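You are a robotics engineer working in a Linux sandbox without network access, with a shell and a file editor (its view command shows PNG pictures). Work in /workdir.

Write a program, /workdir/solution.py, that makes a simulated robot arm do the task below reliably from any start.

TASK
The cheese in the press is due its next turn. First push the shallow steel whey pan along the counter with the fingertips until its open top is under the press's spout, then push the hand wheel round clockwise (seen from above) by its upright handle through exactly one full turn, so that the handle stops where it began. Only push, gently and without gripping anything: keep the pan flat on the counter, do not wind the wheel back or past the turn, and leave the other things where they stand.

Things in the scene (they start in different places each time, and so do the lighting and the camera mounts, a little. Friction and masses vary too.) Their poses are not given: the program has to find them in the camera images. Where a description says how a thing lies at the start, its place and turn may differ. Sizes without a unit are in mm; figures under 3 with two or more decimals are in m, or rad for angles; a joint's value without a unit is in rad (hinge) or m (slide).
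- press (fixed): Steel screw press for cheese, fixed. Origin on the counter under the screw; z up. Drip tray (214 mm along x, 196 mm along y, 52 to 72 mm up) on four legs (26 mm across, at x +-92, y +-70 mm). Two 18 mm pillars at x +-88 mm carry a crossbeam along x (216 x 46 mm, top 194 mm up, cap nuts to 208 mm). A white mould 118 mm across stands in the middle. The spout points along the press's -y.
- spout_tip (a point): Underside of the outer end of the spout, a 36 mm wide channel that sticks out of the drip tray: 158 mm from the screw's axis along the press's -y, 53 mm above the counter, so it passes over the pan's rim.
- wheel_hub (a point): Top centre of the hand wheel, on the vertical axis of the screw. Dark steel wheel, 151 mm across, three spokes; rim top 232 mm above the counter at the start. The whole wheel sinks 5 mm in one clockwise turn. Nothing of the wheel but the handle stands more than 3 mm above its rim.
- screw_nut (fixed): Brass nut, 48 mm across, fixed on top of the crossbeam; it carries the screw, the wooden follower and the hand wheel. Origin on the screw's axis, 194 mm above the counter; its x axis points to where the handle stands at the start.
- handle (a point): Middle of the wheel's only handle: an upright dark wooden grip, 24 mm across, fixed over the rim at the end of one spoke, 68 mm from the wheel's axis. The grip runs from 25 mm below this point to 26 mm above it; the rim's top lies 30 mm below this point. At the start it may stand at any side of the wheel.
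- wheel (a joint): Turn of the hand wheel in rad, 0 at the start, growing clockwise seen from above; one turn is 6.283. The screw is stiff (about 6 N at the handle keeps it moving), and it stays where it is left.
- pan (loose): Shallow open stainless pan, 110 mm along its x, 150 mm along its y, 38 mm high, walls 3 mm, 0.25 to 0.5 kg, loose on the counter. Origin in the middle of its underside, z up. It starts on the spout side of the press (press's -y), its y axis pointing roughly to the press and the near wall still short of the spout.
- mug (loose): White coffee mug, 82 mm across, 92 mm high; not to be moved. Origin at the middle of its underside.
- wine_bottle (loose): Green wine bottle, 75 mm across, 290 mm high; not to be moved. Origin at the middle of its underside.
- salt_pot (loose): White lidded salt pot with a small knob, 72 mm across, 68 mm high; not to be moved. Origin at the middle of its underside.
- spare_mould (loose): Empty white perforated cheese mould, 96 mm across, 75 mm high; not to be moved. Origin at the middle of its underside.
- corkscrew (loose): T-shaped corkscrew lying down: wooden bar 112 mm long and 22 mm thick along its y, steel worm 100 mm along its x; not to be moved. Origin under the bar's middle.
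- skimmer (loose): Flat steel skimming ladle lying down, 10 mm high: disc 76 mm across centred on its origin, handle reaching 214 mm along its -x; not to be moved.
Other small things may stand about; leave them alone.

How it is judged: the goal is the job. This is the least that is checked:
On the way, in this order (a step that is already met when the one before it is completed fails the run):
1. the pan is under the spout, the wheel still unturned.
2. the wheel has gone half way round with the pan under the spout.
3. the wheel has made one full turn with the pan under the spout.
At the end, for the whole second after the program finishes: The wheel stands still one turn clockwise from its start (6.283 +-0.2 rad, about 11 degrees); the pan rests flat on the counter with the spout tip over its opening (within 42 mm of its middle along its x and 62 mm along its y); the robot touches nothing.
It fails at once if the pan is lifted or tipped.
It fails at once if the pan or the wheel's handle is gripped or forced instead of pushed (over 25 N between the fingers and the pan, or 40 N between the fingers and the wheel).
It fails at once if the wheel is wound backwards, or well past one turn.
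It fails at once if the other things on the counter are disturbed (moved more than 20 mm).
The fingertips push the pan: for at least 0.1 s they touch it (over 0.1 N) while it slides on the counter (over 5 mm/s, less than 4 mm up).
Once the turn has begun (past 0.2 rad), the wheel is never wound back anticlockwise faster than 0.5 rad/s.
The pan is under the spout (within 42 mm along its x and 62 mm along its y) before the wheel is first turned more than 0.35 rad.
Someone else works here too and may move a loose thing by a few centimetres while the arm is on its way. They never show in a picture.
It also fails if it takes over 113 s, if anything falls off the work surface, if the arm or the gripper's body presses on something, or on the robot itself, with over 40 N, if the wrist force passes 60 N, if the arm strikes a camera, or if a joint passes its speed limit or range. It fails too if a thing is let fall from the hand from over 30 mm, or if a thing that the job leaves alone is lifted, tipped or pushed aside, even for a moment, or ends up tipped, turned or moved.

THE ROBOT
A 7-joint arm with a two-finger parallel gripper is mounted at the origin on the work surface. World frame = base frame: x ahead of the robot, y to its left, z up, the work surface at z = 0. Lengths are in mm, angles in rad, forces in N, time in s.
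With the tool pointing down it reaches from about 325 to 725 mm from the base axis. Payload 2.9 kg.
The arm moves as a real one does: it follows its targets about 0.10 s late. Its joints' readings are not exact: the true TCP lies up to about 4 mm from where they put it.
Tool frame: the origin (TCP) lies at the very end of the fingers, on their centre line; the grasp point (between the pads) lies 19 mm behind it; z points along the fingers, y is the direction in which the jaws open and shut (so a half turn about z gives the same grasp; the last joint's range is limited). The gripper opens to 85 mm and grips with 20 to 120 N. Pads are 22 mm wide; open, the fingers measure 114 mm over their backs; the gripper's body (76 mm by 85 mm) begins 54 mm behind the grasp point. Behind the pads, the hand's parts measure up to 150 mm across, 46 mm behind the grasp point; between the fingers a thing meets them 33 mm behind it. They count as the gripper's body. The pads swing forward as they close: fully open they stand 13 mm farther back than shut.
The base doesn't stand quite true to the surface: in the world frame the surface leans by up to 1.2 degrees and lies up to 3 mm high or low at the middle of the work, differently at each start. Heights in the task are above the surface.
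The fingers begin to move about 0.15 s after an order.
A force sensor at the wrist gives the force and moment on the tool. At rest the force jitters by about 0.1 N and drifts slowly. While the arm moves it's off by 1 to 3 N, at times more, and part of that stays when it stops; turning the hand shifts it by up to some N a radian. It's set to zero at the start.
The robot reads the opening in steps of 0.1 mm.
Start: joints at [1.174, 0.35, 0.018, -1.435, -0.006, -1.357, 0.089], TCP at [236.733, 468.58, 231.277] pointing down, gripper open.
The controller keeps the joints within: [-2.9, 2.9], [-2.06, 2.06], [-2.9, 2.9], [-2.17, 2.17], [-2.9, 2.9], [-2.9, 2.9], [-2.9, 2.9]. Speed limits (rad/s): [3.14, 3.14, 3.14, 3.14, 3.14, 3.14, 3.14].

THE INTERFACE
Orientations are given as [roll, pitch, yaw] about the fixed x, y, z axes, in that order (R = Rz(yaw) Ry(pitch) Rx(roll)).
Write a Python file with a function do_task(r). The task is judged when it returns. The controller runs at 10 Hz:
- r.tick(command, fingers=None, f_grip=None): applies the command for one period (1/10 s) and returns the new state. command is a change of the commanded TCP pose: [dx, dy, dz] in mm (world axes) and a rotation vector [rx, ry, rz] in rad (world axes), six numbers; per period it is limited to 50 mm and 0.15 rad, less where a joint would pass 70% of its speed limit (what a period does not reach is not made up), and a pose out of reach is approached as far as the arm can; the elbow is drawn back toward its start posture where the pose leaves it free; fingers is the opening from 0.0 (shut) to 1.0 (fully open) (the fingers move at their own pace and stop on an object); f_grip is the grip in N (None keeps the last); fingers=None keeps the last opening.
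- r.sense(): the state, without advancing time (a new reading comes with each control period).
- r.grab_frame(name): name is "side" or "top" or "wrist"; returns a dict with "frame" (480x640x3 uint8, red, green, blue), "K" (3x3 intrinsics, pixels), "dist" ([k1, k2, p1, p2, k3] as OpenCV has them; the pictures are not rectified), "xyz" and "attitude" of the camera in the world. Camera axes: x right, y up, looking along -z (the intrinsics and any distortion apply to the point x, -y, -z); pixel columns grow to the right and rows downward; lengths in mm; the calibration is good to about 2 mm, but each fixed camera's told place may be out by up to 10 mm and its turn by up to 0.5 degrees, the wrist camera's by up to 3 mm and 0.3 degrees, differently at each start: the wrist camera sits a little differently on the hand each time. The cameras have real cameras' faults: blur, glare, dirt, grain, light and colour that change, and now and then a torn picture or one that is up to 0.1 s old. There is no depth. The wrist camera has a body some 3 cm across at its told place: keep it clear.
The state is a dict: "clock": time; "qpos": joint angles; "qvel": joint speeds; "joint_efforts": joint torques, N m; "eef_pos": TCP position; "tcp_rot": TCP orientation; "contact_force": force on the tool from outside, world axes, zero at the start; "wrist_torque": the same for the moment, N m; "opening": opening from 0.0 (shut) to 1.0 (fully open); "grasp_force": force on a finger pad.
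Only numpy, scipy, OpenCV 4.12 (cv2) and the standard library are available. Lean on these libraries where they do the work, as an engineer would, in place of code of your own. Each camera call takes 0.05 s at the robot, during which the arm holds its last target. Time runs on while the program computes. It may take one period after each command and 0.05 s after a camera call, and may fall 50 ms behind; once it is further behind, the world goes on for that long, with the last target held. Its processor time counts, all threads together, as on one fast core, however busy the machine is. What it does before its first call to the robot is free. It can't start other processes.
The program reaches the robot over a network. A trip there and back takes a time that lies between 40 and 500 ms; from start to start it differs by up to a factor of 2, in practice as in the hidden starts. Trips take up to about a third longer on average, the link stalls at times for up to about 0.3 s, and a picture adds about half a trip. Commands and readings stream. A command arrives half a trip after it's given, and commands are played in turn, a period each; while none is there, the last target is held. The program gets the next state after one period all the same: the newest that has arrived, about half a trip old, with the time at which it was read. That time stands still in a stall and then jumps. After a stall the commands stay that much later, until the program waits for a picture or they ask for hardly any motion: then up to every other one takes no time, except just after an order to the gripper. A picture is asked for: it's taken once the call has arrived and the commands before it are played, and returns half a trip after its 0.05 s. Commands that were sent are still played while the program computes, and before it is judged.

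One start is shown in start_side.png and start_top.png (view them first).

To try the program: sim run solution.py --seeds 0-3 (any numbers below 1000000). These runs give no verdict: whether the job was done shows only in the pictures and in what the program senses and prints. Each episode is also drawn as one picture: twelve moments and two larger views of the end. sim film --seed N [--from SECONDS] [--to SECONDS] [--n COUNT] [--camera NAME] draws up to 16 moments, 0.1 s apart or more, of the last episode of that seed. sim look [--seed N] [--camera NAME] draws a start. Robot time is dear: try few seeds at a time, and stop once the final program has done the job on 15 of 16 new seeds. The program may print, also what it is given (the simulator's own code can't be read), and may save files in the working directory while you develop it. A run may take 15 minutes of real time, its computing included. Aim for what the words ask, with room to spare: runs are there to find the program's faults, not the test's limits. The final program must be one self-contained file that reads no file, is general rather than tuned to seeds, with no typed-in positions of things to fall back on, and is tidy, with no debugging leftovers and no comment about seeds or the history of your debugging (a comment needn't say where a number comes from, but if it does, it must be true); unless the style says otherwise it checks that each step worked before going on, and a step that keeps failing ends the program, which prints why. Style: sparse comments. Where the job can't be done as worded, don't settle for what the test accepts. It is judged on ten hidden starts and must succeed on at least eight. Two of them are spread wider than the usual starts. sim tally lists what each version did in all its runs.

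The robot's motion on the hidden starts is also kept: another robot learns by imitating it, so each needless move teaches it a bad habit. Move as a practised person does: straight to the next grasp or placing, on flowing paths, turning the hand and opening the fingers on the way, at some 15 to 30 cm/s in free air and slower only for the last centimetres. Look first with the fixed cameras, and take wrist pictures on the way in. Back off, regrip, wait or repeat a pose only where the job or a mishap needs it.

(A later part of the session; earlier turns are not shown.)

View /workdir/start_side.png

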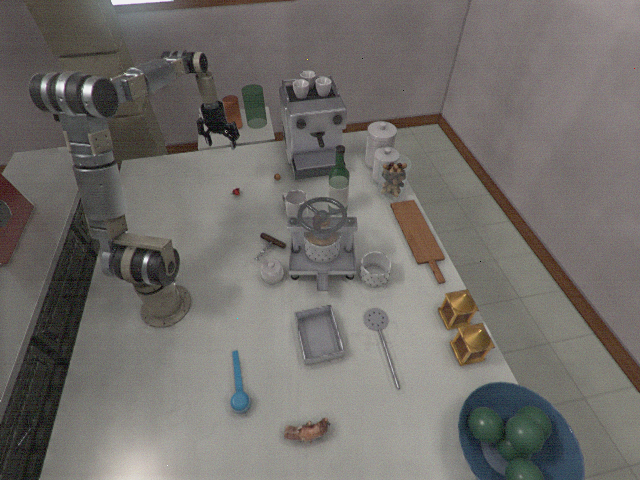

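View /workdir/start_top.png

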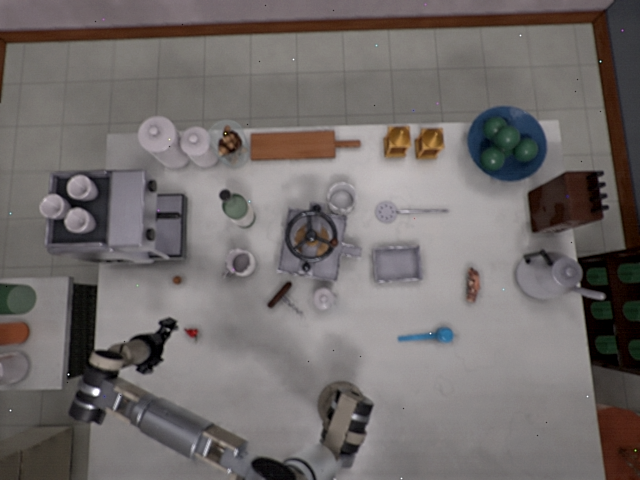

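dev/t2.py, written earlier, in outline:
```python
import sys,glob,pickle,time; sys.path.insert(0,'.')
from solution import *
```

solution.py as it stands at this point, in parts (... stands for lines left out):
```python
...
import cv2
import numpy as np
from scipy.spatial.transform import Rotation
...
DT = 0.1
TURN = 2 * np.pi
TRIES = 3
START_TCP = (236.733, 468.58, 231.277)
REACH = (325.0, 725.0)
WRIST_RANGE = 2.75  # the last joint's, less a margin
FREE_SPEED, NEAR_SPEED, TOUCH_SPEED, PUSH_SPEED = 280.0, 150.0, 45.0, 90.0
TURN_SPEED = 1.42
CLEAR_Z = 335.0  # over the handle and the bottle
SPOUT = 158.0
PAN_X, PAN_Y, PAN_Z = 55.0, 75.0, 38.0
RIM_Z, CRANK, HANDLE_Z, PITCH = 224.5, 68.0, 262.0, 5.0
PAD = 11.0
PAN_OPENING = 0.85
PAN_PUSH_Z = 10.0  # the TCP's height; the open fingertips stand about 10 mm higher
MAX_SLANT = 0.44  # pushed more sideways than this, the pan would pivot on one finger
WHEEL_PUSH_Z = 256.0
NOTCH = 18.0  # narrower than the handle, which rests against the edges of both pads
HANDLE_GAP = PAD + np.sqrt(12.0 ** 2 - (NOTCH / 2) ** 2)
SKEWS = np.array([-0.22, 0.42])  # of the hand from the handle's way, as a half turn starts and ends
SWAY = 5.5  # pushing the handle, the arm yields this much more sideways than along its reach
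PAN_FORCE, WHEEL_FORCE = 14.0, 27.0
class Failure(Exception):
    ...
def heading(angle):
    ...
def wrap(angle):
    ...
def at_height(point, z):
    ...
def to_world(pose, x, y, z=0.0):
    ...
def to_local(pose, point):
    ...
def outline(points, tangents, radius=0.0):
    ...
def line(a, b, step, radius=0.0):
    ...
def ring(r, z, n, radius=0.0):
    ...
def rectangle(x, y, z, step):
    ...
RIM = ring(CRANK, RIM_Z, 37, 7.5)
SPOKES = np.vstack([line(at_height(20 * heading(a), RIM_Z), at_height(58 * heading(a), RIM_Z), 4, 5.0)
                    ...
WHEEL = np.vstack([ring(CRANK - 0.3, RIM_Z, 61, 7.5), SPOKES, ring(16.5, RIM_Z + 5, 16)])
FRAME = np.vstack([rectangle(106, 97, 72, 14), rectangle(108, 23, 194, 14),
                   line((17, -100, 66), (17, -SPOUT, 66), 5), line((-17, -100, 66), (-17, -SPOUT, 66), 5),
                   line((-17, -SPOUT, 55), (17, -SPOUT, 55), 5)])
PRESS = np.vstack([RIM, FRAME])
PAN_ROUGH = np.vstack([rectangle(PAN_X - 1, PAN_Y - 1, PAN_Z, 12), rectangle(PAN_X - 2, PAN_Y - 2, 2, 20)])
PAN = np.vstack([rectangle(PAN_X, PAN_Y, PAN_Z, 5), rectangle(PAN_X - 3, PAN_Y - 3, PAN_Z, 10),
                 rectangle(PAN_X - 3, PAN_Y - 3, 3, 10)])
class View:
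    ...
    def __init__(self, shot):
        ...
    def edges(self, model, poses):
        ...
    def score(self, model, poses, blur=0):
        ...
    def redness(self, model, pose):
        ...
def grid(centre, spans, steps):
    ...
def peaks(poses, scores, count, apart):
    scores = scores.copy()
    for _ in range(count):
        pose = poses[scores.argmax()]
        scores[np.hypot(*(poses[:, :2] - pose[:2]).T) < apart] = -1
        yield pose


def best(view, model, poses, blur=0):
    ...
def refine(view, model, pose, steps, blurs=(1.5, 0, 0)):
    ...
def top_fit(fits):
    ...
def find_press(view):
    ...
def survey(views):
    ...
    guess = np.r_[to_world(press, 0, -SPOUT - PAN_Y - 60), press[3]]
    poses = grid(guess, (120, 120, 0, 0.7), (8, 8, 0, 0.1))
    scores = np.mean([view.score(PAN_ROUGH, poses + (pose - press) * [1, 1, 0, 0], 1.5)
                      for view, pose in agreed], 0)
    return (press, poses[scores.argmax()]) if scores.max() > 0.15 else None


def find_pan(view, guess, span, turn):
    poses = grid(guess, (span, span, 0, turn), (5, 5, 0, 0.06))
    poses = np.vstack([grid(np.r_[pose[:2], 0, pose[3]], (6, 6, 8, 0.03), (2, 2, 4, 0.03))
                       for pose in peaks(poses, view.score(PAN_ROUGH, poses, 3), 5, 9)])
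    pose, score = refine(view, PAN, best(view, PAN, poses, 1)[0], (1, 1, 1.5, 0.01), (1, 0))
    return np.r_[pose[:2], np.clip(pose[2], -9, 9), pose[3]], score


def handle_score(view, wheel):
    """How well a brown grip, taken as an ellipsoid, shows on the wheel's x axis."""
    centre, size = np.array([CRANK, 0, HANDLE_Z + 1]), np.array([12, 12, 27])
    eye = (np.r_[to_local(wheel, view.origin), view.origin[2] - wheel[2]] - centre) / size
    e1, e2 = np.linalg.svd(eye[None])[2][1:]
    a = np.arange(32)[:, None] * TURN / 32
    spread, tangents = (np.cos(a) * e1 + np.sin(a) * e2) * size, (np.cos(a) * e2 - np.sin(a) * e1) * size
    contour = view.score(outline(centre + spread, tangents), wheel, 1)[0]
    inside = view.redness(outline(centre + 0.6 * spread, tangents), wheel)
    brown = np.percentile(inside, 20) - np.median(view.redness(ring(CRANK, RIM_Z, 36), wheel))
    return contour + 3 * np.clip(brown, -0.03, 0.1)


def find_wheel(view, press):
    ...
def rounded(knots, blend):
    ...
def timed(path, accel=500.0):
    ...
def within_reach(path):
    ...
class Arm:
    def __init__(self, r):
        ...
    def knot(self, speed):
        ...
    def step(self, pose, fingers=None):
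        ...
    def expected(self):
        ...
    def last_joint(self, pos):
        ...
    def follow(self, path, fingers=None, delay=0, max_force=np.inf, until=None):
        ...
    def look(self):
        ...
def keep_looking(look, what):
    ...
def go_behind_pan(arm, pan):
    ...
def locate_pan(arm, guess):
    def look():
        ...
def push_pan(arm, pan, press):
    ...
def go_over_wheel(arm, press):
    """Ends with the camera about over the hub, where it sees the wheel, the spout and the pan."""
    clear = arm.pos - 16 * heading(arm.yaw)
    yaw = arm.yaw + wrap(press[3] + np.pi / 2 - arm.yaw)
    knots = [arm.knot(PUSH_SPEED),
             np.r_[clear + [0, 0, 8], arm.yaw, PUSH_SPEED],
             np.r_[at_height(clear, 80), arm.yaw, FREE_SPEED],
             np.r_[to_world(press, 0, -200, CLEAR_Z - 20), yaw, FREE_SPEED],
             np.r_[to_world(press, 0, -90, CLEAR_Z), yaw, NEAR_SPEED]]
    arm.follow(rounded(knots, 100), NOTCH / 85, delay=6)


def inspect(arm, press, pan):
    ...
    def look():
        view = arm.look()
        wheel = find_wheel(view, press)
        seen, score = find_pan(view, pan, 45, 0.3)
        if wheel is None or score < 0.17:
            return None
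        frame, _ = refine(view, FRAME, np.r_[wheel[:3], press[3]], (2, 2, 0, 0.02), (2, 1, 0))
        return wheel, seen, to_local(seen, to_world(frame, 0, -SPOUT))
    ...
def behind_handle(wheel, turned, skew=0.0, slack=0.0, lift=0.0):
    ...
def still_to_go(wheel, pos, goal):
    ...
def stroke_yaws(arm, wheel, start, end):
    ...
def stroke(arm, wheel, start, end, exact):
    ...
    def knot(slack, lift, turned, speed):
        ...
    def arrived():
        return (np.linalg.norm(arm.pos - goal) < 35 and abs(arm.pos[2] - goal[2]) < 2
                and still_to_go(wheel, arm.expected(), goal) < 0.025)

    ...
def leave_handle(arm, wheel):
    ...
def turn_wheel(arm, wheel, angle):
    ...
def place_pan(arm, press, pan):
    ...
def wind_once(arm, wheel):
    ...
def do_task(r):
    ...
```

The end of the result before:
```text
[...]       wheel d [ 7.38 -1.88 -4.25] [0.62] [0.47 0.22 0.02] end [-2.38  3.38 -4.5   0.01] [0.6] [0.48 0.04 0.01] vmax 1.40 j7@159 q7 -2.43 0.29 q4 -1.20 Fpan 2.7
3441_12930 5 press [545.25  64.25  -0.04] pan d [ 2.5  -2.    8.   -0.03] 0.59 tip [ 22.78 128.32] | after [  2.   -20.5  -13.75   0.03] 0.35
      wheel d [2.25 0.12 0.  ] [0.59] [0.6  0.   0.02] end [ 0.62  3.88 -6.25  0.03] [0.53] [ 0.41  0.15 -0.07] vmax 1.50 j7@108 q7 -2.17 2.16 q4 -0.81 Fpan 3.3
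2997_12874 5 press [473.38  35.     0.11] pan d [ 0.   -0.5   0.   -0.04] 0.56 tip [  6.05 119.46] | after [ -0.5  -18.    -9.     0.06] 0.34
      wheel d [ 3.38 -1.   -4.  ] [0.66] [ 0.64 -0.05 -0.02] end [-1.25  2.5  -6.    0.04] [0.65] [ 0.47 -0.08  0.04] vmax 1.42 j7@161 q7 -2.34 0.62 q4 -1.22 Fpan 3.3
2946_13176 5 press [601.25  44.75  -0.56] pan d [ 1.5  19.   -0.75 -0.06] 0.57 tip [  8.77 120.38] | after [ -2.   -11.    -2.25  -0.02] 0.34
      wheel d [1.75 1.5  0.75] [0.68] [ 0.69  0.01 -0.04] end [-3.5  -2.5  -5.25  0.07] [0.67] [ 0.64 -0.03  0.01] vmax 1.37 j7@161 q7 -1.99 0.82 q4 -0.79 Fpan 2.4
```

```bash
cd /workdir; cat > dev/pn.py <<'E'
import sys,glob,pickle,os; sys.path.insert(0,'.'); sys.path.insert(0,'dev')
from solution import *
from t2 import draw
np.set_printoptions(suppress=True,precision=1,linewidth=220)
T=[]
for f in sorted(glob.glob('data/r*.pkl'),key=os.path.getmtime)[-7:]:
    d=pickle.load(open(f,'rb')); sh=d['shots']; L=d['log']
    V=[View(s[2]) for s in sh]; p,q=survey(V[:2]); a,s=find_pan(V[2],q,65,.42)
    tip=to_local(a,to_world(p,0,-SPOUT)); g=np.r_[to_world(a,np.clip(tip[0],-.47*tip[1],.47*tip[1]),tip[1]),a[3]]
    reach=max(to_local(g,l[1]['eef_pos'])[1] for l in L[sh[2][1]:sh[3][1]] if l[1]['eef_pos'][2]<30)+PAN_Y+PAD
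    b,sb=find_pan(V[3],g,45,.3); c,sc=find_pan(V[4],g,45,.3)
    print(f[6:-4],'tcp %.1f'%reach,'view2',to_local(g,b[:3]),b[2]-a[2],'%.2f'%sb,'view3',to_local(g,c[:3]),c[2]-a[2],'%.2f'%sc)
    T.append(np.vstack([draw(V[3],[(PAN[:104],b,(255,0,0))],(270,200,370,310),3),draw(V[3],[],(270,200,370,310),3)]))
cv2.imwrite('pics/v.png',np.hstack(T)[...,::-1])
E
OMP_NUM_THREADS=1 python3 dev/pn.py
```

View /workdir/pics/v.png

```text
3339_13216 tcp 3.6 view2 [-4.   0.3] -12.25 0.42 view3 [-0.1 -8.6] -12.25 0.38
3224_13237 tcp 4.1 view2 [ -1.2 -14. ] -5.25 0.36 view3 [0.6 0.4] -5.75 0.43
3030_13211 tcp 3.5 view2 [ 4.  -1.4] -5.0 0.37 view3 [-0.4 -5.5] -5.0 0.59
3445_13197 tcp 2.4 view2 [  3.4 -16.9] -9.75 0.34 view3 [-2.9 -2.1] -9.75 0.42
3441_12930 tcp 0.8 view2 [  1.5 -20.5] -13.75 0.35 view3 [ 0.3 -6. ] -17.0 0.40
2997_12874 tcp 2.6 view2 [ -3.6 -17.6] -9.0 0.34 view3 [  3.7 -10.8] -9.0 0.40
2946_13176 tcp 2.5 view2 [  1.5 -11.1] -2.25 0.34 view3 [-1.8 10.4] -8.25 0.44
```

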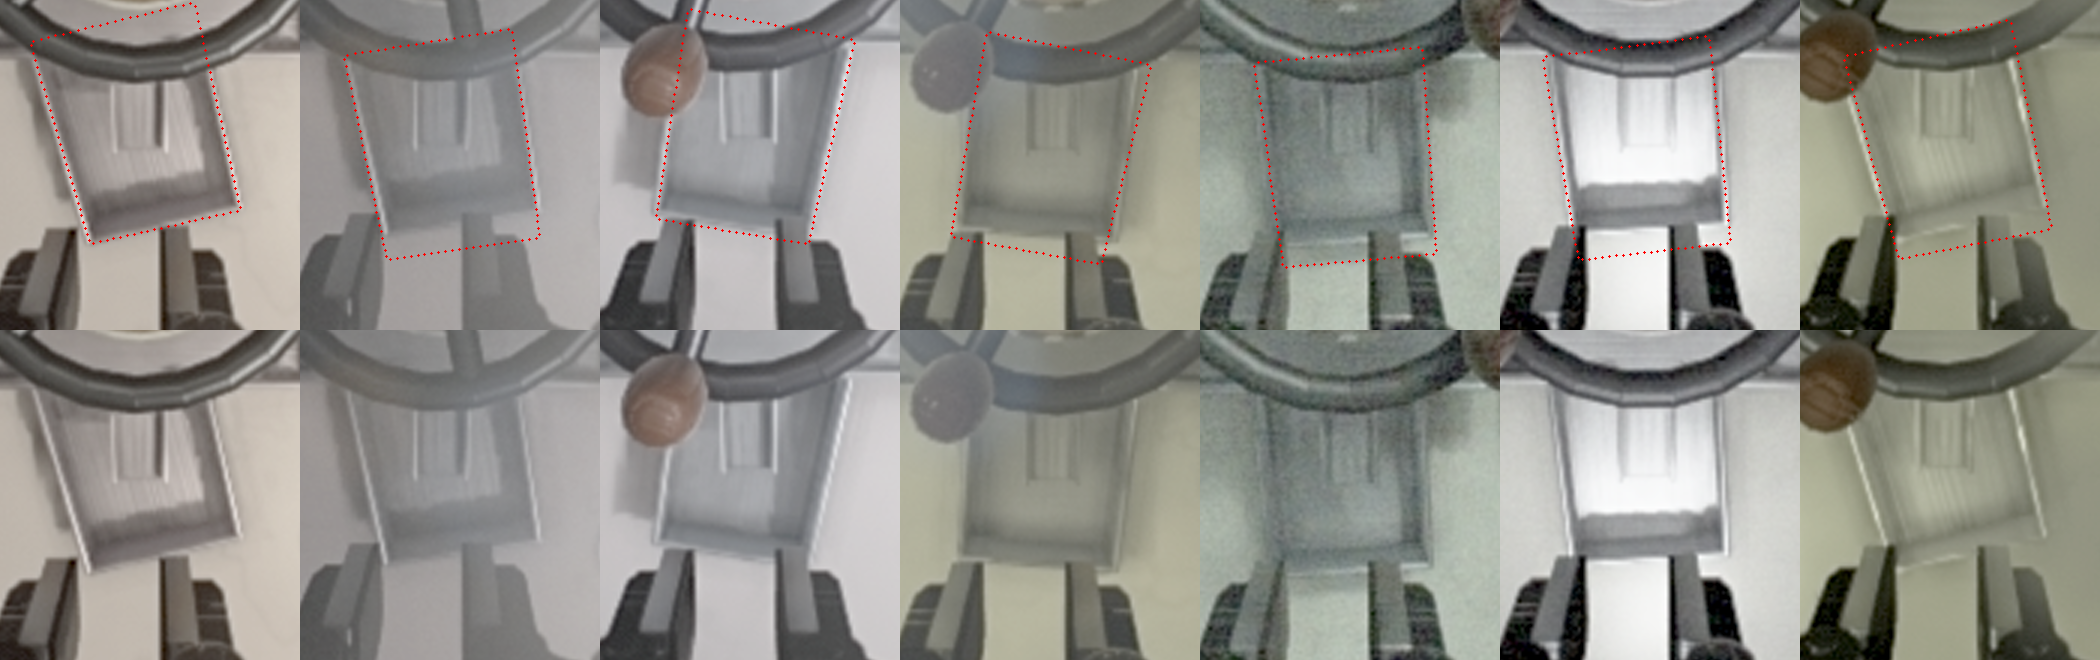

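```bash
cd /workdir; python3 - <<'E'
s=open('solution.py').read()
def rep(a,b):
    global s
    assert a in s,a
    s=s.replace(a,b)
rep(s[s.index("def find_pan"):s.index("def handle_score")],'''def find_pan(view, guess, span, turn, visible=np.inf):
    """Uses the pan's edges up to y = visible."""
    rough, fine = (model[model[:, 1] < visible] for model in (PAN_ROUGH, PAN))
    poses = grid(guess, (span, span, 0, turn), (5, 5, 0, 0.06))
    poses = np.vstack([grid(np.r_[pose[:2], 0, pose[3]], (6, 6, 8, 0.03), (2, 2, 4, 0.03))
                       for pose in peaks(poses, view.score(rough, poses, 3), 5, 9)])
    pose, score = refine(view, fine, best(view, fine, poses, 1)[0], (1, 1, 1.5, 0.01), (1, 0))
    return np.r_[pose[:2], np.clip(pose[2], -9, 9), pose[3]], score


''')
rep("find_pan(view, pan, 45, 0.3)","find_pan(view, pan, 45, 0.3, visible=35)")
rep("to_world(press, 0, -90, CLEAR_Z)","to_world(press, 0, -100, CLEAR_Z)")
rep("goal) < 0.025)","goal) < 0.01)")
open('solution.py','w').write(s)
E
sed -i 's/45,.3)/45,.3,35)/g' dev/pn.py dev/sum.py; export OMP_NUM_THREADS=1 OPENBLAS_NUM_THREADS=1; python3 dev/pn.py
cat > dev/stress.py <<'E'
import sys,glob,pickle,os; sys.path.insert(0,'.')
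from solution import *
np.set_printoptions(suppress=True,precision=2,linewidth=220)
rng=np.random.default_rng(0)
def bad(sh,c=None):
    im=cv2.GaussianBlur(sh['frame'].astype(np.float32),(0,0),rng.uniform(.3,1.3))*rng.uniform(.4,1.2)
    y,x=np.mgrid[:480,:640]; im+=rng.uniform(0,110)*np.exp(-((x-rng.uniform(250,400))**2+(y-rng.uniform(100,280))**2)/2/45**2)[...,None]
    im+=rng.normal(0,rng.uniform(1,6),im.shape)
    return View(dict(sh,frame=np.clip(im,0,255).astype(np.uint8)))
E=[]
for f in sorted(glob.glob('data/r*.pkl')):
    sh=[s[2] for s in pickle.load(open(f,'rb'))['shots']]; V=[View(s) for s in sh]
    p,q=survey(V[:2]); a,_=find_pan(V[2],q,65,.42); w=find_wheel(V[3],p); w2=find_wheel(V[-1],w)
    tip=to_local(a,to_world(p,0,-SPOUT)); g=np.r_[to_world(a,np.clip(tip[0],-.47*tip[1],.47*tip[1]),tip[1]),a[3]]
    for k in range(6):
        r=survey([bad(s) for s in sh[:2]])
        a1,s1=find_pan(bad(sh[2]),q+rng.uniform(-1,1,4)*[45,45,0,.25],65,.42)
        v=bad(sh[3]); x=find_wheel(v,p+rng.uniform(-1,1,4)*[15,15,0,0]); y=find_wheel(bad(sh[-1]),w); b,sb=find_pan(v,g,45,.3,35)
        n=lambda u,v:(np.nan,np.nan) if u is None else (np.linalg.norm((u-v)[:3]),abs(wrap((u-v)[3])))
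        E.append([*n(r and r[0],p),*n(r and r[1],q),*n(a1,a),s1,*n(x,w),*n(y,w2),np.linalg.norm((b-g)[:2]),sb])
E=np.array(E); print('press, pan(fixed), pan(wrist)+score, wheel, wheel end, pan after+score'); print(len(E),np.isnan(E).sum(0))
for pc in (0,5,50,95,100): print(pc,np.nanpercentile(E,pc,axis=0))
E
python3 dev/stress.py
```

```text
3339_13216 tcp 3.6 view2 [-5.  -4.6] -12.25 0.63 view3 [-1.3  1.3] -7.25 0.61
3224_13237 tcp 4.1 view2 [-1.2  6.9] -2.0 0.56 view3 [0.3 1.5] -2.75 0.60
3030_13211 tcp 3.5 view2 [ 4.5 -0.4] -5.0 0.46 view3 [-1. -1.] 0.0 0.69
3445_13197 tcp 2.4 view2 [-0.8 -6.5] -9.75 0.48 view3 [ 3.7 11.6] 8.25 0.57
3441_12930 tcp 0.8 view2 [ 0.9 -4. ] -17.0 0.42 view3 [ 0.4 -5. ] -17.0 0.48
2997_12874 tcp 2.6 view2 [-4.4 -4.8] -9.0 0.53 view3 [2.1 8.8] 5.75 0.58
2946_13176 tcp 2.5 view2 [0.5 1.7] -8.25 0.45 view3 [-1.7 -1.1] -8.25 0.55
press, pan(fixed), pan(wrist)+score, wheel, wheel end, pan after+score
72 [0 0 0 0 0 0 0 0 0 0 0 0 0]
0 [0.   0.   0.   0.   0.06 0.   0.31 0.03 0.   0.   0.   2.69 0.34]
5 [0.12 0.   0.37 0.   0.15 0.   0.37 0.05 0.   0.   0.   2.98 0.38]
50 [0.7  0.   1.05 0.   3.02 0.   0.54 0.3  0.   0.28 0.   7.07 0.5 ]
95 [ 2.5   0.02  9.02  0.07  6.25  0.01  0.63  0.73  0.01  0.72  0.01 30.19  0.62]
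100 [ 3.36  0.03 23.19  0.11  6.6   0.02  0.69  1.03  0.02  1.03  0.04 32.42  0.63]
```

```bash
cd /workdir; export OMP_NUM_THREADS=1 OPENBLAS_NUM_THREADS=1; sed -i 's/\[-7:\]/[:-7]/; s/V\[4\]/V[-1]/' dev/pn.py; python3 dev/pn.py; sed -n '1,45p;/^# Motion/,$p' solution.py
```

View /workdir/pics/v.png

```text
3196_12930 tcp -1.5 view2 [2.5 5.6] 1.5 0.54 view3 [-1.3  4.3] 9.25 0.71
3624_13116 tcp -1.4 view2 [ 5.5 -0.7] -3.25 0.62 view3 [ 3.6 -2.3] -6.5 0.67
3202_13285 tcp -2.4 view2 [-21.4  10.2] -13.5 0.60 view3 [ -2.9 -10.3] -16.0 0.74
3241_13218 tcp -2.4 view2 [1.7 7. ] -14.5 0.54 view3 [ 3.9 -7.6] -14.5 0.70
3111_13047 tcp -5.3 view2 [2.5 8.8] 12.5 0.52 view3 [12.5  0.4] 1.0 0.61
"""Push the whey pan under the press's spout, then push the hand wheel round once.

Poses are (x, y, z, yaw) in mm and rad. Things are found by fitting models of their edges to the pictures.
"""
import cv2
import numpy as np
from scipy.spatial.transform import Rotation

cv2.setNumThreads(1)

DT = 0.1
TURN = 2 * np.pi
TRIES = 3
START_TCP = (236.733, 468.58, 231.277)
REACH = (325.0, 725.0)
WRIST_RANGE = 2.75  # the last joint's, less a margin
FREE_SPEED, NEAR_SPEED, TOUCH_SPEED, PUSH_SPEED = 280.0, 150.0, 45.0, 90.0
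TURN_SPEED = 1.42
CLEAR_Z = 335.0  # over the handle and the bottle

SPOUT = 158.0
PAN_X, PAN_Y, PAN_Z = 55.0, 75.0, 38.0
RIM_Z, CRANK, HANDLE_Z, PITCH = 224.5, 68.0, 262.0, 5.0

PAD = 11.0
PAN_OPENING = 0.85
PAN_PUSH_Z = 10.0  # the TCP's height; the open fingertips stand about 10 mm higher
MAX_SLANT = 0.44  # pushed more sideways than this, the pan would pivot on one finger
WHEEL_PUSH_Z = 256.0
NOTCH = 18.0  # narrower than the handle, which rests against the edges of both pads
HANDLE_GAP = PAD + np.sqrt(12.0 ** 2 - (NOTCH / 2) ** 2)
SKEWS = np.array([-0.22, 0.42])  # of the hand from the handle's way, as a half turn starts and ends
SWAY = 5.5  # pushing the handle, the arm yields this much more sideways than along its reach
PAN_FORCE, WHEEL_FORCE = 14.0, 27.0


class Failure(Exception):
    pass


def heading(angle):
    return np.array([np.cos(angle), np.sin(angle), 0.0])


def wrap(angle):
# Motion. A path's row is x, y, z, yaw, top speed.

def rounded(knots, blend):
    knots = np.array(knots, float)
    s = np.linspace(0, 1, 30)[:, None]
    parts, last = [], knots[0]
    for a, b, c in zip(knots, knots[1:], knots[2:]):
        p, q = (b + (n - b) * min(0.5, blend / (np.linalg.norm((n - b)[:3]) + 1e-9)) for n in (a, c))
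        parts += [last + (p - last) * s, (1 - s) ** 2 * p + 2 * s * (1 - s) * b + s * s * q]
        last = q
    return np.vstack(parts + [last + (knots[-1] - last) * s])


def timed(path, accel=500.0):
    """One pose per control period, from rest to rest."""
    travel = np.r_[0, np.cumsum(np.linalg.norm(np.diff(path[:, :4], axis=0) * [1, 1, 1, 30], axis=1))]
    s, ds = np.linspace(0, travel[-1] + 1e-3, max(5, int(travel[-1])), retstep=True)
    path = np.stack([np.interp(s, travel, column) for column in path.T], 1)
    bend = np.linalg.norm(np.gradient(np.gradient(path[:, :3], ds, axis=0), ds, axis=0), axis=1)
    twist = np.abs(np.gradient(path[:, 3], ds))
    v2 = np.minimum(np.minimum(path[:, 4], TURN_SPEED / (twist + 1e-9)) ** 2, 1.5 * accel / (bend + 1e-9))
    v2[[0, -1]] = 0
    ramp = 2 * accel * s
    v2 = np.minimum.accumulate(v2 - ramp) + ramp
    v2 = np.minimum.accumulate((v2 + ramp)[::-1])[::-1] - ramp
    v = np.sqrt(np.maximum(v2, 0))
    t = np.r_[0, np.cumsum(2 * ds / (v[1:] + v[:-1]))]
    ticks = np.linspace(0, t[-1], int(np.ceil(t[-1] / DT)) + 1)[1:]
    return np.stack([np.interp(ticks, t, column) for column in path[:, :4].T], 1)


def within_reach(path):
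    """Draws in the points that would stretch the arm straight; it reaches less far higher up."""
    limit = np.minimum(785.0, 750.0 - 0.8 * (path[:, 2] - WHEEL_PUSH_Z))
    scale = np.minimum(1.0, limit / np.hypot(path[:, 0], path[:, 1]))
    return np.c_[path[:, :2] * scale[:, None], path[:, 2:]]


class Arm:
    def __init__(self, r):
        self.r = r
        self.state = r.sense()
        self.pos, self.yaw = np.array(START_TCP), self.state["tcp_rot"][2]
        self.sent = np.tile(np.r_[self.pos, self.yaw], (10, 1))  # newest first
        self.lag = 3.0  # periods from a command to the reading that shows it
        self.free_force = np.array(self.state["contact_force"])
        self.felt = []

    def knot(self, speed):
        return np.r_[self.pos, self.yaw, speed]

    def step(self, pose, fingers=None):
        clock = self.state["clock"]
        self.state = self.r.tick(np.r_[pose[:3] - self.pos, 0, 0, pose[3] - self.yaw], fingers)
        self.pos, self.yaw = pose[:3].copy(), pose[3]
        self.sent = np.vstack([pose, self.sent[:-1]])
        self.felt.append((np.array(self.state["eef_pos"]), self.state["contact_force"] - self.free_force))
        # A stall of the link adds to the lag; a steady clockwise turn of the hand lets it be measured.
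        if np.all(np.diff(self.sent[:, 3]) > 0.04):
            shown = self.yaw + wrap(self.state["tcp_rot"][2] - self.yaw)
            self.lag = np.interp(shown, self.sent[:, 3], np.arange(len(self.sent)))
        elif self.state["clock"] - clock < DT / 4:
            self.lag += 1

    def expected(self):
        """Where the TCP will come to rest once the commands under way are played."""
        played = [np.interp(self.lag, np.arange(len(self.sent)), column) for column in self.sent[:, :3].T]
        return self.state["eef_pos"] + self.pos - played

    def last_joint(self, pos):
        """About where the last joint would stand with the hand moved to pos at the commanded yaw."""
        here = self.state["eef_pos"]
        swing = wrap(np.arctan2(pos[1], pos[0]) - np.arctan2(here[1], here[0]))
        return self.state["qpos"][6] + swing - wrap(self.yaw - self.state["tcp_rot"][2])

    def follow(self, path, fingers=None, delay=0, max_force=np.inf, until=None):
        """Orders the fingers after delay periods. Returns False, early, if the force passes max_force."""
        for i, pose in enumerate(timed(within_reach(path))):
            self.step(pose, fingers if i == delay else None)
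            if np.linalg.norm(self.felt[-1][1]) > max_force:
                return False
            if until and until():
                break
        return True

    def look(self):
        # The arm lags its targets, and a picture may be a period old.
        for _ in range(2):
            self.step(np.r_[self.pos, self.yaw])
        shot = self.r.grab_frame("wrist")
        self.state = self.r.sense()
        self.free_force, self.felt, self.lag = np.array(self.state["contact_force"]), [], 3.0
        # What the controller did not reach is not made up, so count on from where the arm stands.
        if np.abs(self.state["qvel"]).max() < 0.05:
            if np.linalg.norm(self.state["eef_pos"] - self.pos) > 8:
                self.pos = np.array(self.state["eef_pos"], float)
            self.yaw += wrap(self.state["tcp_rot"][2] - self.yaw)
        return View(shot)


# The job.

def keep_looking(look, what):
    for _ in range(TRIES):
        found = look()
        if found is not None:
            return found
    raise Failure(f"cannot make out {what}")


def go_behind_pan(arm, pan):
    goal, yaw = to_world(pan, 0, -PAN_Y - 30, 105), arm.yaw + wrap(pan[3] + np.pi / 2 - arm.yaw)
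    knots = [arm.knot(FREE_SPEED)]
    for share in (0.2, 0.75):
        via = at_height(arm.pos + share * (goal - arm.pos), CLEAR_Z)
        via[:2] *= max(1, (REACH[0] + 25) / np.hypot(*via[:2]))
        knots.append(np.r_[via, arm.yaw + share * (yaw - arm.yaw), FREE_SPEED])
    arm.follow(rounded(knots + [np.r_[goal, yaw, NEAR_SPEED]], 150), PAN_OPENING)


def locate_pan(arm, guess):
    def look():
        pan, score = find_pan(arm.look(), guess, 65, 0.42)
        return pan if score > 0.22 else None
    return keep_looking(look, "the pan from the wrist")


def push_pan(arm, pan, press):
    """Slides the pan straight, square on two spread fingertips. Returns where it should now be."""
    across, along = to_local(pan, to_world(press, 0, -SPOUT))
    if along < 5:
        raise Failure("the pan cannot be brought under the spout by pushing it forward")
    across = np.clip(across, -along * np.tan(MAX_SLANT), along * np.tan(MAX_SLANT))
    yaw = arm.yaw + wrap(pan[3] + np.pi / 2 - arm.yaw)
    touch = -PAN_Y - PAD
    knots = [arm.knot(NEAR_SPEED)] + [np.r_[to_world(pan, x, y, z), yaw, speed] for x, y, z, speed in (
        (0, touch - 20, PAN_Z + 15, NEAR_SPEED),
        (0, touch - 20, PAN_PUSH_Z, 1.5 * TOUCH_SPEED),
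        (0, touch, PAN_PUSH_Z, TOUCH_SPEED),
        (0.25 * across, touch + 0.25 * along, PAN_PUSH_Z, PUSH_SPEED),
        (across, touch + along, PAN_PUSH_Z, PUSH_SPEED))]
    if not arm.follow(rounded(knots, 20), max_force=PAN_FORCE):
        print("the push on the pan met resistance")
    pushed = max(0.0, to_local(pan, arm.pos)[1] - touch) / along
    return np.r_[to_world(pan, pushed * across, pushed * along), pan[3]]


def go_over_wheel(arm, press):
    """Ends with the camera about over the hub, where it sees the wheel, the spout and the pan."""
    clear = arm.pos - 16 * heading(arm.yaw)
    yaw = arm.yaw + wrap(press[3] + np.pi / 2 - arm.yaw)
    knots = [arm.knot(PUSH_SPEED),
             np.r_[clear + [0, 0, 8], arm.yaw, PUSH_SPEED],
             np.r_[at_height(clear, 80), arm.yaw, FREE_SPEED],
             np.r_[to_world(press, 0, -200, CLEAR_Z - 20), yaw, FREE_SPEED],
             np.r_[to_world(press, 0, -100, CLEAR_Z), yaw, NEAR_SPEED]]
    arm.follow(rounded(knots, 100), NOTCH / 85, delay=6)


def inspect(arm, press, pan):
    """The wheel, the pan, and the spout's tip in the pan's frame."""
    def look():
        view = arm.look()
        wheel = find_wheel(view, press)
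        seen, score = find_pan(view, pan, 45, 0.3, visible=35)
        if wheel is None or score < 0.17:
            return None
        frame, _ = refine(view, FRAME, np.r_[wheel[:3], press[3]], (2, 2, 0, 0.02), (2, 1, 0))
        return wheel, seen, to_local(seen, to_world(frame, 0, -SPOUT))
    return keep_looking(look, "the wheel and the pan from above")


def behind_handle(wheel, turned, skew=0.0, slack=0.0, lift=0.0):
    """The TCP's place with the handle in the notch, or slack short of that, the hand skewed anticlockwise."""
    a = wheel[3] - turned
    back = a + np.pi / 2
    point = wheel[:3] + CRANK * heading(a) + HANDLE_GAP * heading(back + skew) + slack * heading(back)
    return point + [0, 0, WHEEL_PUSH_Z - PITCH * turned / TURN + lift]


def still_to_go(wheel, pos, goal):
    """The clockwise angle about the screw from pos to goal."""
    (x, y), (gx, gy) = (pos - wheel[:3])[:2], (goal - wheel[:3])[:2]
    return wrap(np.arctan2(y, x) - np.arctan2(gy, gx))


def stroke_yaws(arm, wheel, start, end):
    """The hand's yaws and skews at both ends of a stroke. Either side of the fingers may face the handle."""
    skews = SKEWS * min(1.0, end - start)
    wanted = wheel[3] - np.pi / 2 - np.array([start, end]) + skews
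    wanted += np.pi * round((arm.yaw - wanted[0]) / np.pi)
    centre = arm.yaw + np.array([arm.last_joint(behind_handle(wheel, a)) for a in (start, end)])
    wanted = min((wanted + k * np.pi for k in (-1, 0, 1)),
                 key=lambda yaws: 30 * max(0, np.abs(yaws - centre).max() - WRIST_RANGE) + abs(yaws[0] - arm.yaw))
    yaws = np.clip(wanted, centre - WRIST_RANGE, centre + WRIST_RANGE)
    return yaws, skews + yaws - wanted


def stroke(arm, wheel, start, end, exact):
    """Comes in behind the handle and pushes it on. Returns the angle reached, or None if the force was too high.

    The arm yields to the screw's stiffness, so an exact stroke creeps on until the TCP itself has arrived.
    """
    yaws, skews = stroke_yaws(arm, wheel, start, end)

    def knot(slack, lift, turned, speed):
        return np.r_[behind_handle(wheel, start, skews[0], slack, lift), arm.yaw + turned * (yaws[0] - arm.yaw), speed]

    if start == 0:
        way_in = [arm.knot(FREE_SPEED), knot(18, 60, 0.9, NEAR_SPEED)]
    else:
        way_in = [arm.knot(PUSH_SPEED), np.r_[behind_handle(wheel, start, SKEWS[1], 16, 2), arm.yaw, PUSH_SPEED],
                  knot(28, 18, 0.25, PUSH_SPEED), knot(28, 18, 0.85, PUSH_SPEED)]
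    way_in += [knot(18, 0, 1, 1.5 * TOUCH_SPEED), knot(0, 0, 1, TOUCH_SPEED)]
    sideways = heading(np.arctan2(wheel[1], wheel[0]) + np.pi / 2)
    arc = []
    for a in np.linspace(start, end + (0.3 if exact else 0.06), 200):
        speed = min(PUSH_SPEED, TOUCH_SPEED + 150 * (a - start), 25 + 200 * max(0, end - a) if exact else np.inf)
        skew, yaw = (np.interp(a, (start, end), ends) for ends in (skews, yaws))
        sway = SWAY * min(1.0, (a - start) / 0.15) * (heading(wheel[3] - a - np.pi / 2) @ sideways)
        arc.append(np.r_[behind_handle(wheel, a, skew) + sway * sideways, yaw, speed])
    goal = behind_handle(wheel, end, skews[1])

    def arrived():
        return (np.linalg.norm(arm.pos - goal) < 35 and abs(arm.pos[2] - goal[2]) < 2
                and still_to_go(wheel, arm.expected(), goal) < 0.01)

    if arm.follow(np.vstack([rounded(way_in, 30), arc]), max_force=WHEEL_FORCE, until=arrived if exact else None):
        return end - still_to_go(wheel, arm.expected(), goal)
    print("the push on the handle met too much resistance")
    return None


def leave_handle(arm, wheel):
    """Backs off and rises to where the camera sees the wheel past the fingers."""
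    here = at_height(arm.expected(), arm.pos[2])
    back = np.cross([0, 0, 1], here - wheel[:3])
    clear = here + 16 * back / np.linalg.norm(back)
    hidden = max(0.0, (clear - wheel[:3]) @ heading(arm.yaw) + 20)
    arm.follow(rounded([arm.knot(PUSH_SPEED),
                        np.r_[clear + [0, 0, 2], arm.yaw, PUSH_SPEED],
                        np.r_[at_height(clear, CLEAR_Z - 15), arm.yaw, NEAR_SPEED],
                        np.r_[at_height(clear - hidden * heading(arm.yaw), CLEAR_Z), arm.yaw, NEAR_SPEED]], 25))


def turn_wheel(arm, wheel, angle):
    """Returns whether the fingers felt the screw's drag over more than half a turn.

    The hand has to turn with the handle and its last joint cannot make a whole turn, so that takes two strokes.
    """
    halfway = stroke(arm, wheel, 0.0, angle / 2, exact=False) if angle > 3.3 else 0.0
    if halfway is not None:
        stroke(arm, wheel, halfway, angle, exact=True)
    drags = [force @ np.cross([0, 0, 1], pos - wheel[:3]) / CRANK
             for pos, force in arm.felt if pos[2] < wheel[2] + WHEEL_PUSH_Z + 6]
    leave_handle(arm, wheel)
    return bool(halfway and drags) and np.mean(drags) > 1.5


def place_pan(arm, press, pan):
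    """Returns the wheel's pose, seen in the picture that shows the pan in place."""
    for _ in range(TRIES):
        go_behind_pan(arm, pan)
        pan = push_pan(arm, locate_pan(arm, pan), press)
        go_over_wheel(arm, press)
        wheel, pan, tip = inspect(arm, press, pan)
        print(f"spout tip {tip[0]:.0f} mm across and {tip[1]:.0f} mm along from the pan's middle")
        if abs(tip[0]) < 36 and abs(tip[1]) < 45:
            return wheel
    raise Failure("the pan does not get under the spout")


def wind_once(arm, wheel):
    left = TURN
    for _ in range(TRIES):
        went_far = turn_wheel(arm, wheel, left)
        before, wheel = wheel, keep_looking(lambda: find_wheel(arm.look(), wheel), "the wheel after the turn")
        moved = (before[3] - wheel[3] + 0.1) % TURN - 0.1
        # A whole turn and no turn look alike; the force tells them apart.
        if moved < 0.5 and went_far:
            moved += TURN
        left -= moved
        print(f"wheel turned {TURN - left:.2f} rad")
        if left < -0.2:
            raise Failure("the wheel went past the turn and may not be wound back")
        if left < 0.11:
            return
    raise Failure("the wheel does not get round")


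def do_task(r):
    try:
        press, pan = keep_looking(lambda: survey([View(r.grab_frame(name)) for name in ("top", "side")]),
                                  "the press and the pan")
        arm = Arm(r)
        wind_once(arm, place_pan(arm, press, pan))
        print("done")
    except Failure as failure:
        print(f"stopped: {failure}")
```

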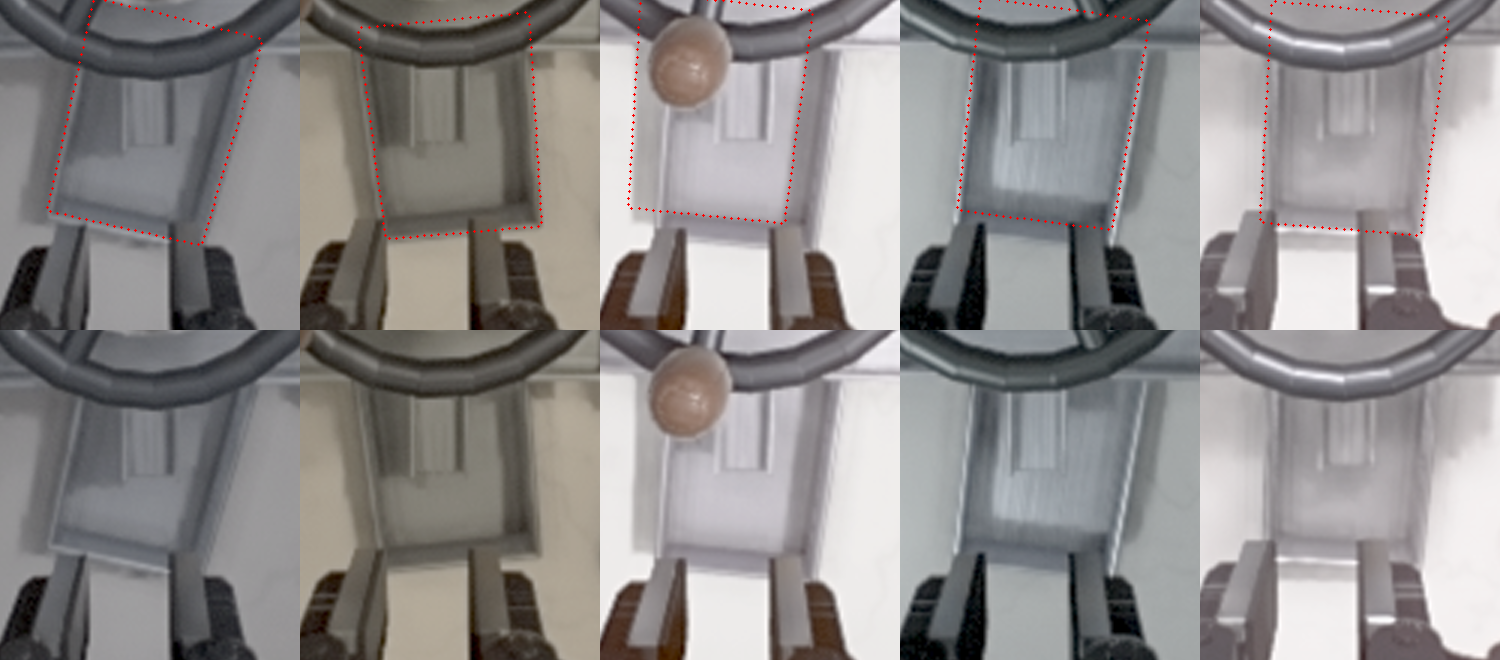

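```bash
cd /workdir; python3 - <<'E'
s=open('solution.py').read()
def rep(a,b):
    global s
    assert a in s,a
    s=s.replace(a,b)
rep(s[s.index("def inspect"):s.index("def behind_handle")],'''def inspect(arm, press, pan):
    """The poses of the wheel, the press and the pan, from above the wheel."""
    def look():
        view = arm.look()
        wheel = find_wheel(view, press)
        seen, score = find_pan(view, pan, 45, 0.3, visible=35)
        # Shadows make rival fits, so one near the expected place has the benefit of the doubt.
        near, near_score = find_pan(view, pan, 5, 0.06, visible=35)
        if wheel is None or score < 0.17:
            return None
        frame, _ = refine(view, FRAME, np.r_[wheel[:3], press[3]], (2, 2, 0, 0.02), (2, 1, 0))
        return wheel, frame, near if near_score > 0.8 * score else seen
    return keep_looking(look, "the wheel and the pan from above")


def under_spout(pan, press):
    across, along = to_local(pan, to_world(press, 0, -SPOUT))
    print(f"spout tip {across:.0f} mm across and {along:.0f} mm along from the pan's middle")
    return abs(across) < 36 and abs(along) < 45


''')
rep(s[s.index("def place_pan"):s.index("def wind_once")],'''def place_pan(arm, press, pan):
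    """Returns the wheel's pose, seen in the picture that checks the pan."""
    for attempt in range(TRIES):
        go_behind_pan(arm, pan)
        pan = locate_pan(arm, pan)
        placed = attempt > 0 and under_spout(pan, press)
        if not placed:
            pan = push_pan(arm, pan, press)
        go_over_wheel(arm, press)
        wheel, press, pan = inspect(arm, press, pan)
        if placed or under_spout(pan, press):
            return wheel
    raise Failure("the pan does not get under the spout")


''')
rep("at_height(clear, 80), arm.yaw","clear + [0, 0, 70], arm.yaw")
rep('''        # A whole turn and no turn look alike; the force tells them apart.
        if moved < 0.5 and went_far:''','''        # A whole turn and no turn look alike, but for the drag and the wheel's sinking.
        if moved < 0.5 and left > np.pi and (went_far or before[2] - wheel[2] > 0.7 * PITCH):''')
rep('''    """Uses the pan's edges up to y = visible."""
''','''    """Uses the pan's edges up to y = visible."""
''')
rep('''    scores = scores.copy()
    for _ in range(count):
        pose = poses[scores.argmax()]''','''    scores = scores.copy()
    for _ in range(count):
        pose = poses[scores.argmax()]''')
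rep('''        return np.r_[behind_handle(wheel, start, skews[0], slack, lift), arm.yaw + turned * (yaws[0] - arm.yaw), speed]''',
'''        yaw = arm.yaw + turned * (yaws[0] - arm.yaw)
        return np.r_[behind_handle(wheel, start, skews[0], slack, lift), yaw, speed]''')
rep("TURN_SPEED = 1.42","TURN_SPEED = 1.42  # of the hand, rad/s")
open('solution.py','w').write(s)
E
cat > dev/inject.py <<'E'

_pp,_tw,_n=push_pan,turn_wheel,[0,0]
def push_pan(arm,pan,press):
    _n[0]+=1
    if _n[0]==1: press=np.r_[to_world(press,0,-58),press[3]]
    return _pp(arm,pan,press)
def turn_wheel(arm,wheel,angle):
    _n[1]+=1
    return _tw(arm,wheel,angle-(0.17 if _n[1]==1 else 0))
E
cat solution.py dev/inject.py dev/rec.py > dev/try.py; sim run dev/try.py --seeds 32-33
```

```text
seed 32: ran (27.44 s, 0.38 s of it while the program computed)
  peaks (forces smoothed over 0.04 s; joint_speed as a share of its limit): {'wrist_N': 12.6, 'joint_speed': 0.45}
  printed:
    spout tip -8 mm across and 31 mm along from the pan's middle
    wheel turned 6.12 rad
    wheel turned 6.29 rad
    done
    rec 3213_13048
seed 33: ran (36.35 s, 0.48 s of it while the program computed)
  peaks (forces smoothed over 0.04 s; joint_speed as a share of its limit): {'wrist_N': 9.75, 'joint_speed': 0.45}
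  printed:
    spout tip -9 mm across and 60 mm along from the pan's middle
    spout tip -11 mm across and 57 mm along from the pan's middle
    spout tip 2 mm across and -1 mm along from the pan's middle
    wheel turned 6.09 rad
    wheel turned 6.35 rad
    done
    rec 3579_12987
seed 32 drawn, picture: /workdir/pics/film_42_32.png
seed 33 drawn, picture: /workdir/pics/film_42_33.png
2 run
```

```bash
cd /workdir; python3 - <<'E'
s=open('solution.py').read()
def rep(a,b):
    global s
    assert a in s,a
    s=s.replace(a,b)
rep('''    def look():
        view = arm.look()
''','''    visible = to_local(pan, to_world(press, 0, -123))[1]  # the wheel hides the rest

    def look():
        view = arm.look()
''')
rep("visible=35","visible")
open('solution.py','w').write(s)
E
cat > dev/p2.py <<'E'
import sys,glob,pickle,os; sys.path.insert(0,'.'); sys.path.insert(0,'dev')
from solution import *
from t2 import draw
np.set_printoptions(suppress=True,precision=1,linewidth=220)
T=[]
for f in sorted(glob.glob('data/r*.pkl'),key=os.path.getmtime):
    d=pickle.load(open(f,'rb')); sh=d['shots']
    V=[View(s[2]) for s in sh]; p,q=survey(V[:2]); a,s=find_pan(V[2],q,65,.42)
    inj=f[6:-4] in('3213_13048','3579_12987')
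    tip=to_local(a,to_world(p,0,-SPOUT-58*inj)); g=np.r_[to_world(a,np.clip(tip[0],-.47*tip[1],.47*tip[1]),tip[1]),a[3]]
    class A: look=staticmethod(lambda:V[3])
    w,fr,b=inspect(A,p,g); print(f[6:-4],to_local(g,b[:3]),end=' '); under_spout(b,fr)
    if inj: T.append(draw(V[3],[(PAN[:104],b,(255,0,0)),(PAN[:104],g,(0,255,0))],(250,180,390,340),4))
cv2.imwrite('pics/v.png',np.hstack(T)[...,::-1])
E
OMP_NUM_THREADS=1 python3 dev/p2.py
```

View /workdir/pics/v.png

```text
3196_12930 [2.5 5.6] spout tip 1 mm across and -8 mm along from the pan's middle
3624_13116 [ 5.5 -0.7] spout tip -11 mm across and 2 mm along from the pan's middle
3202_13285 [ 3.2 -5.1] spout tip -7 mm across and 11 mm along from the pan's middle
3241_13218 [1.7 7. ] spout tip -11 mm across and -3 mm along from the pan's middle
3111_13047 [2.5 8.8] spout tip 0 mm across and -7 mm along from the pan's middle
3339_13216 [-5.  -4.6] spout tip -1 mm across and 3 mm along from the pan's middle
3224_13237 [-1.2  6.9] spout tip -3 mm across and -8 mm along from the pan's middle
3030_13211 [ 4.5 -0.9] spout tip -5 mm across and 3 mm along from the pan's middle
3445_13197 [-0.8 -6.5] spout tip 6 mm across and 4 mm along from the pan's middle
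3441_12930 [ 0.9 -4. ] spout tip 3 mm across and 3 mm along from the pan's middle
2997_12874 [-4.4 -4.8] spout tip 6 mm across and 4 mm along from the pan's middle
2946_13176 [0.5 1.7] spout tip 1 mm across and -1 mm along from the pan's middle
3213_13048 [3.7 8.1] spout tip -9 mm across and 38 mm along from the pan's middle
3579_12987 [-5.8  2.7] spout tip -7 mm across and 61 mm along from the pan's middle
```

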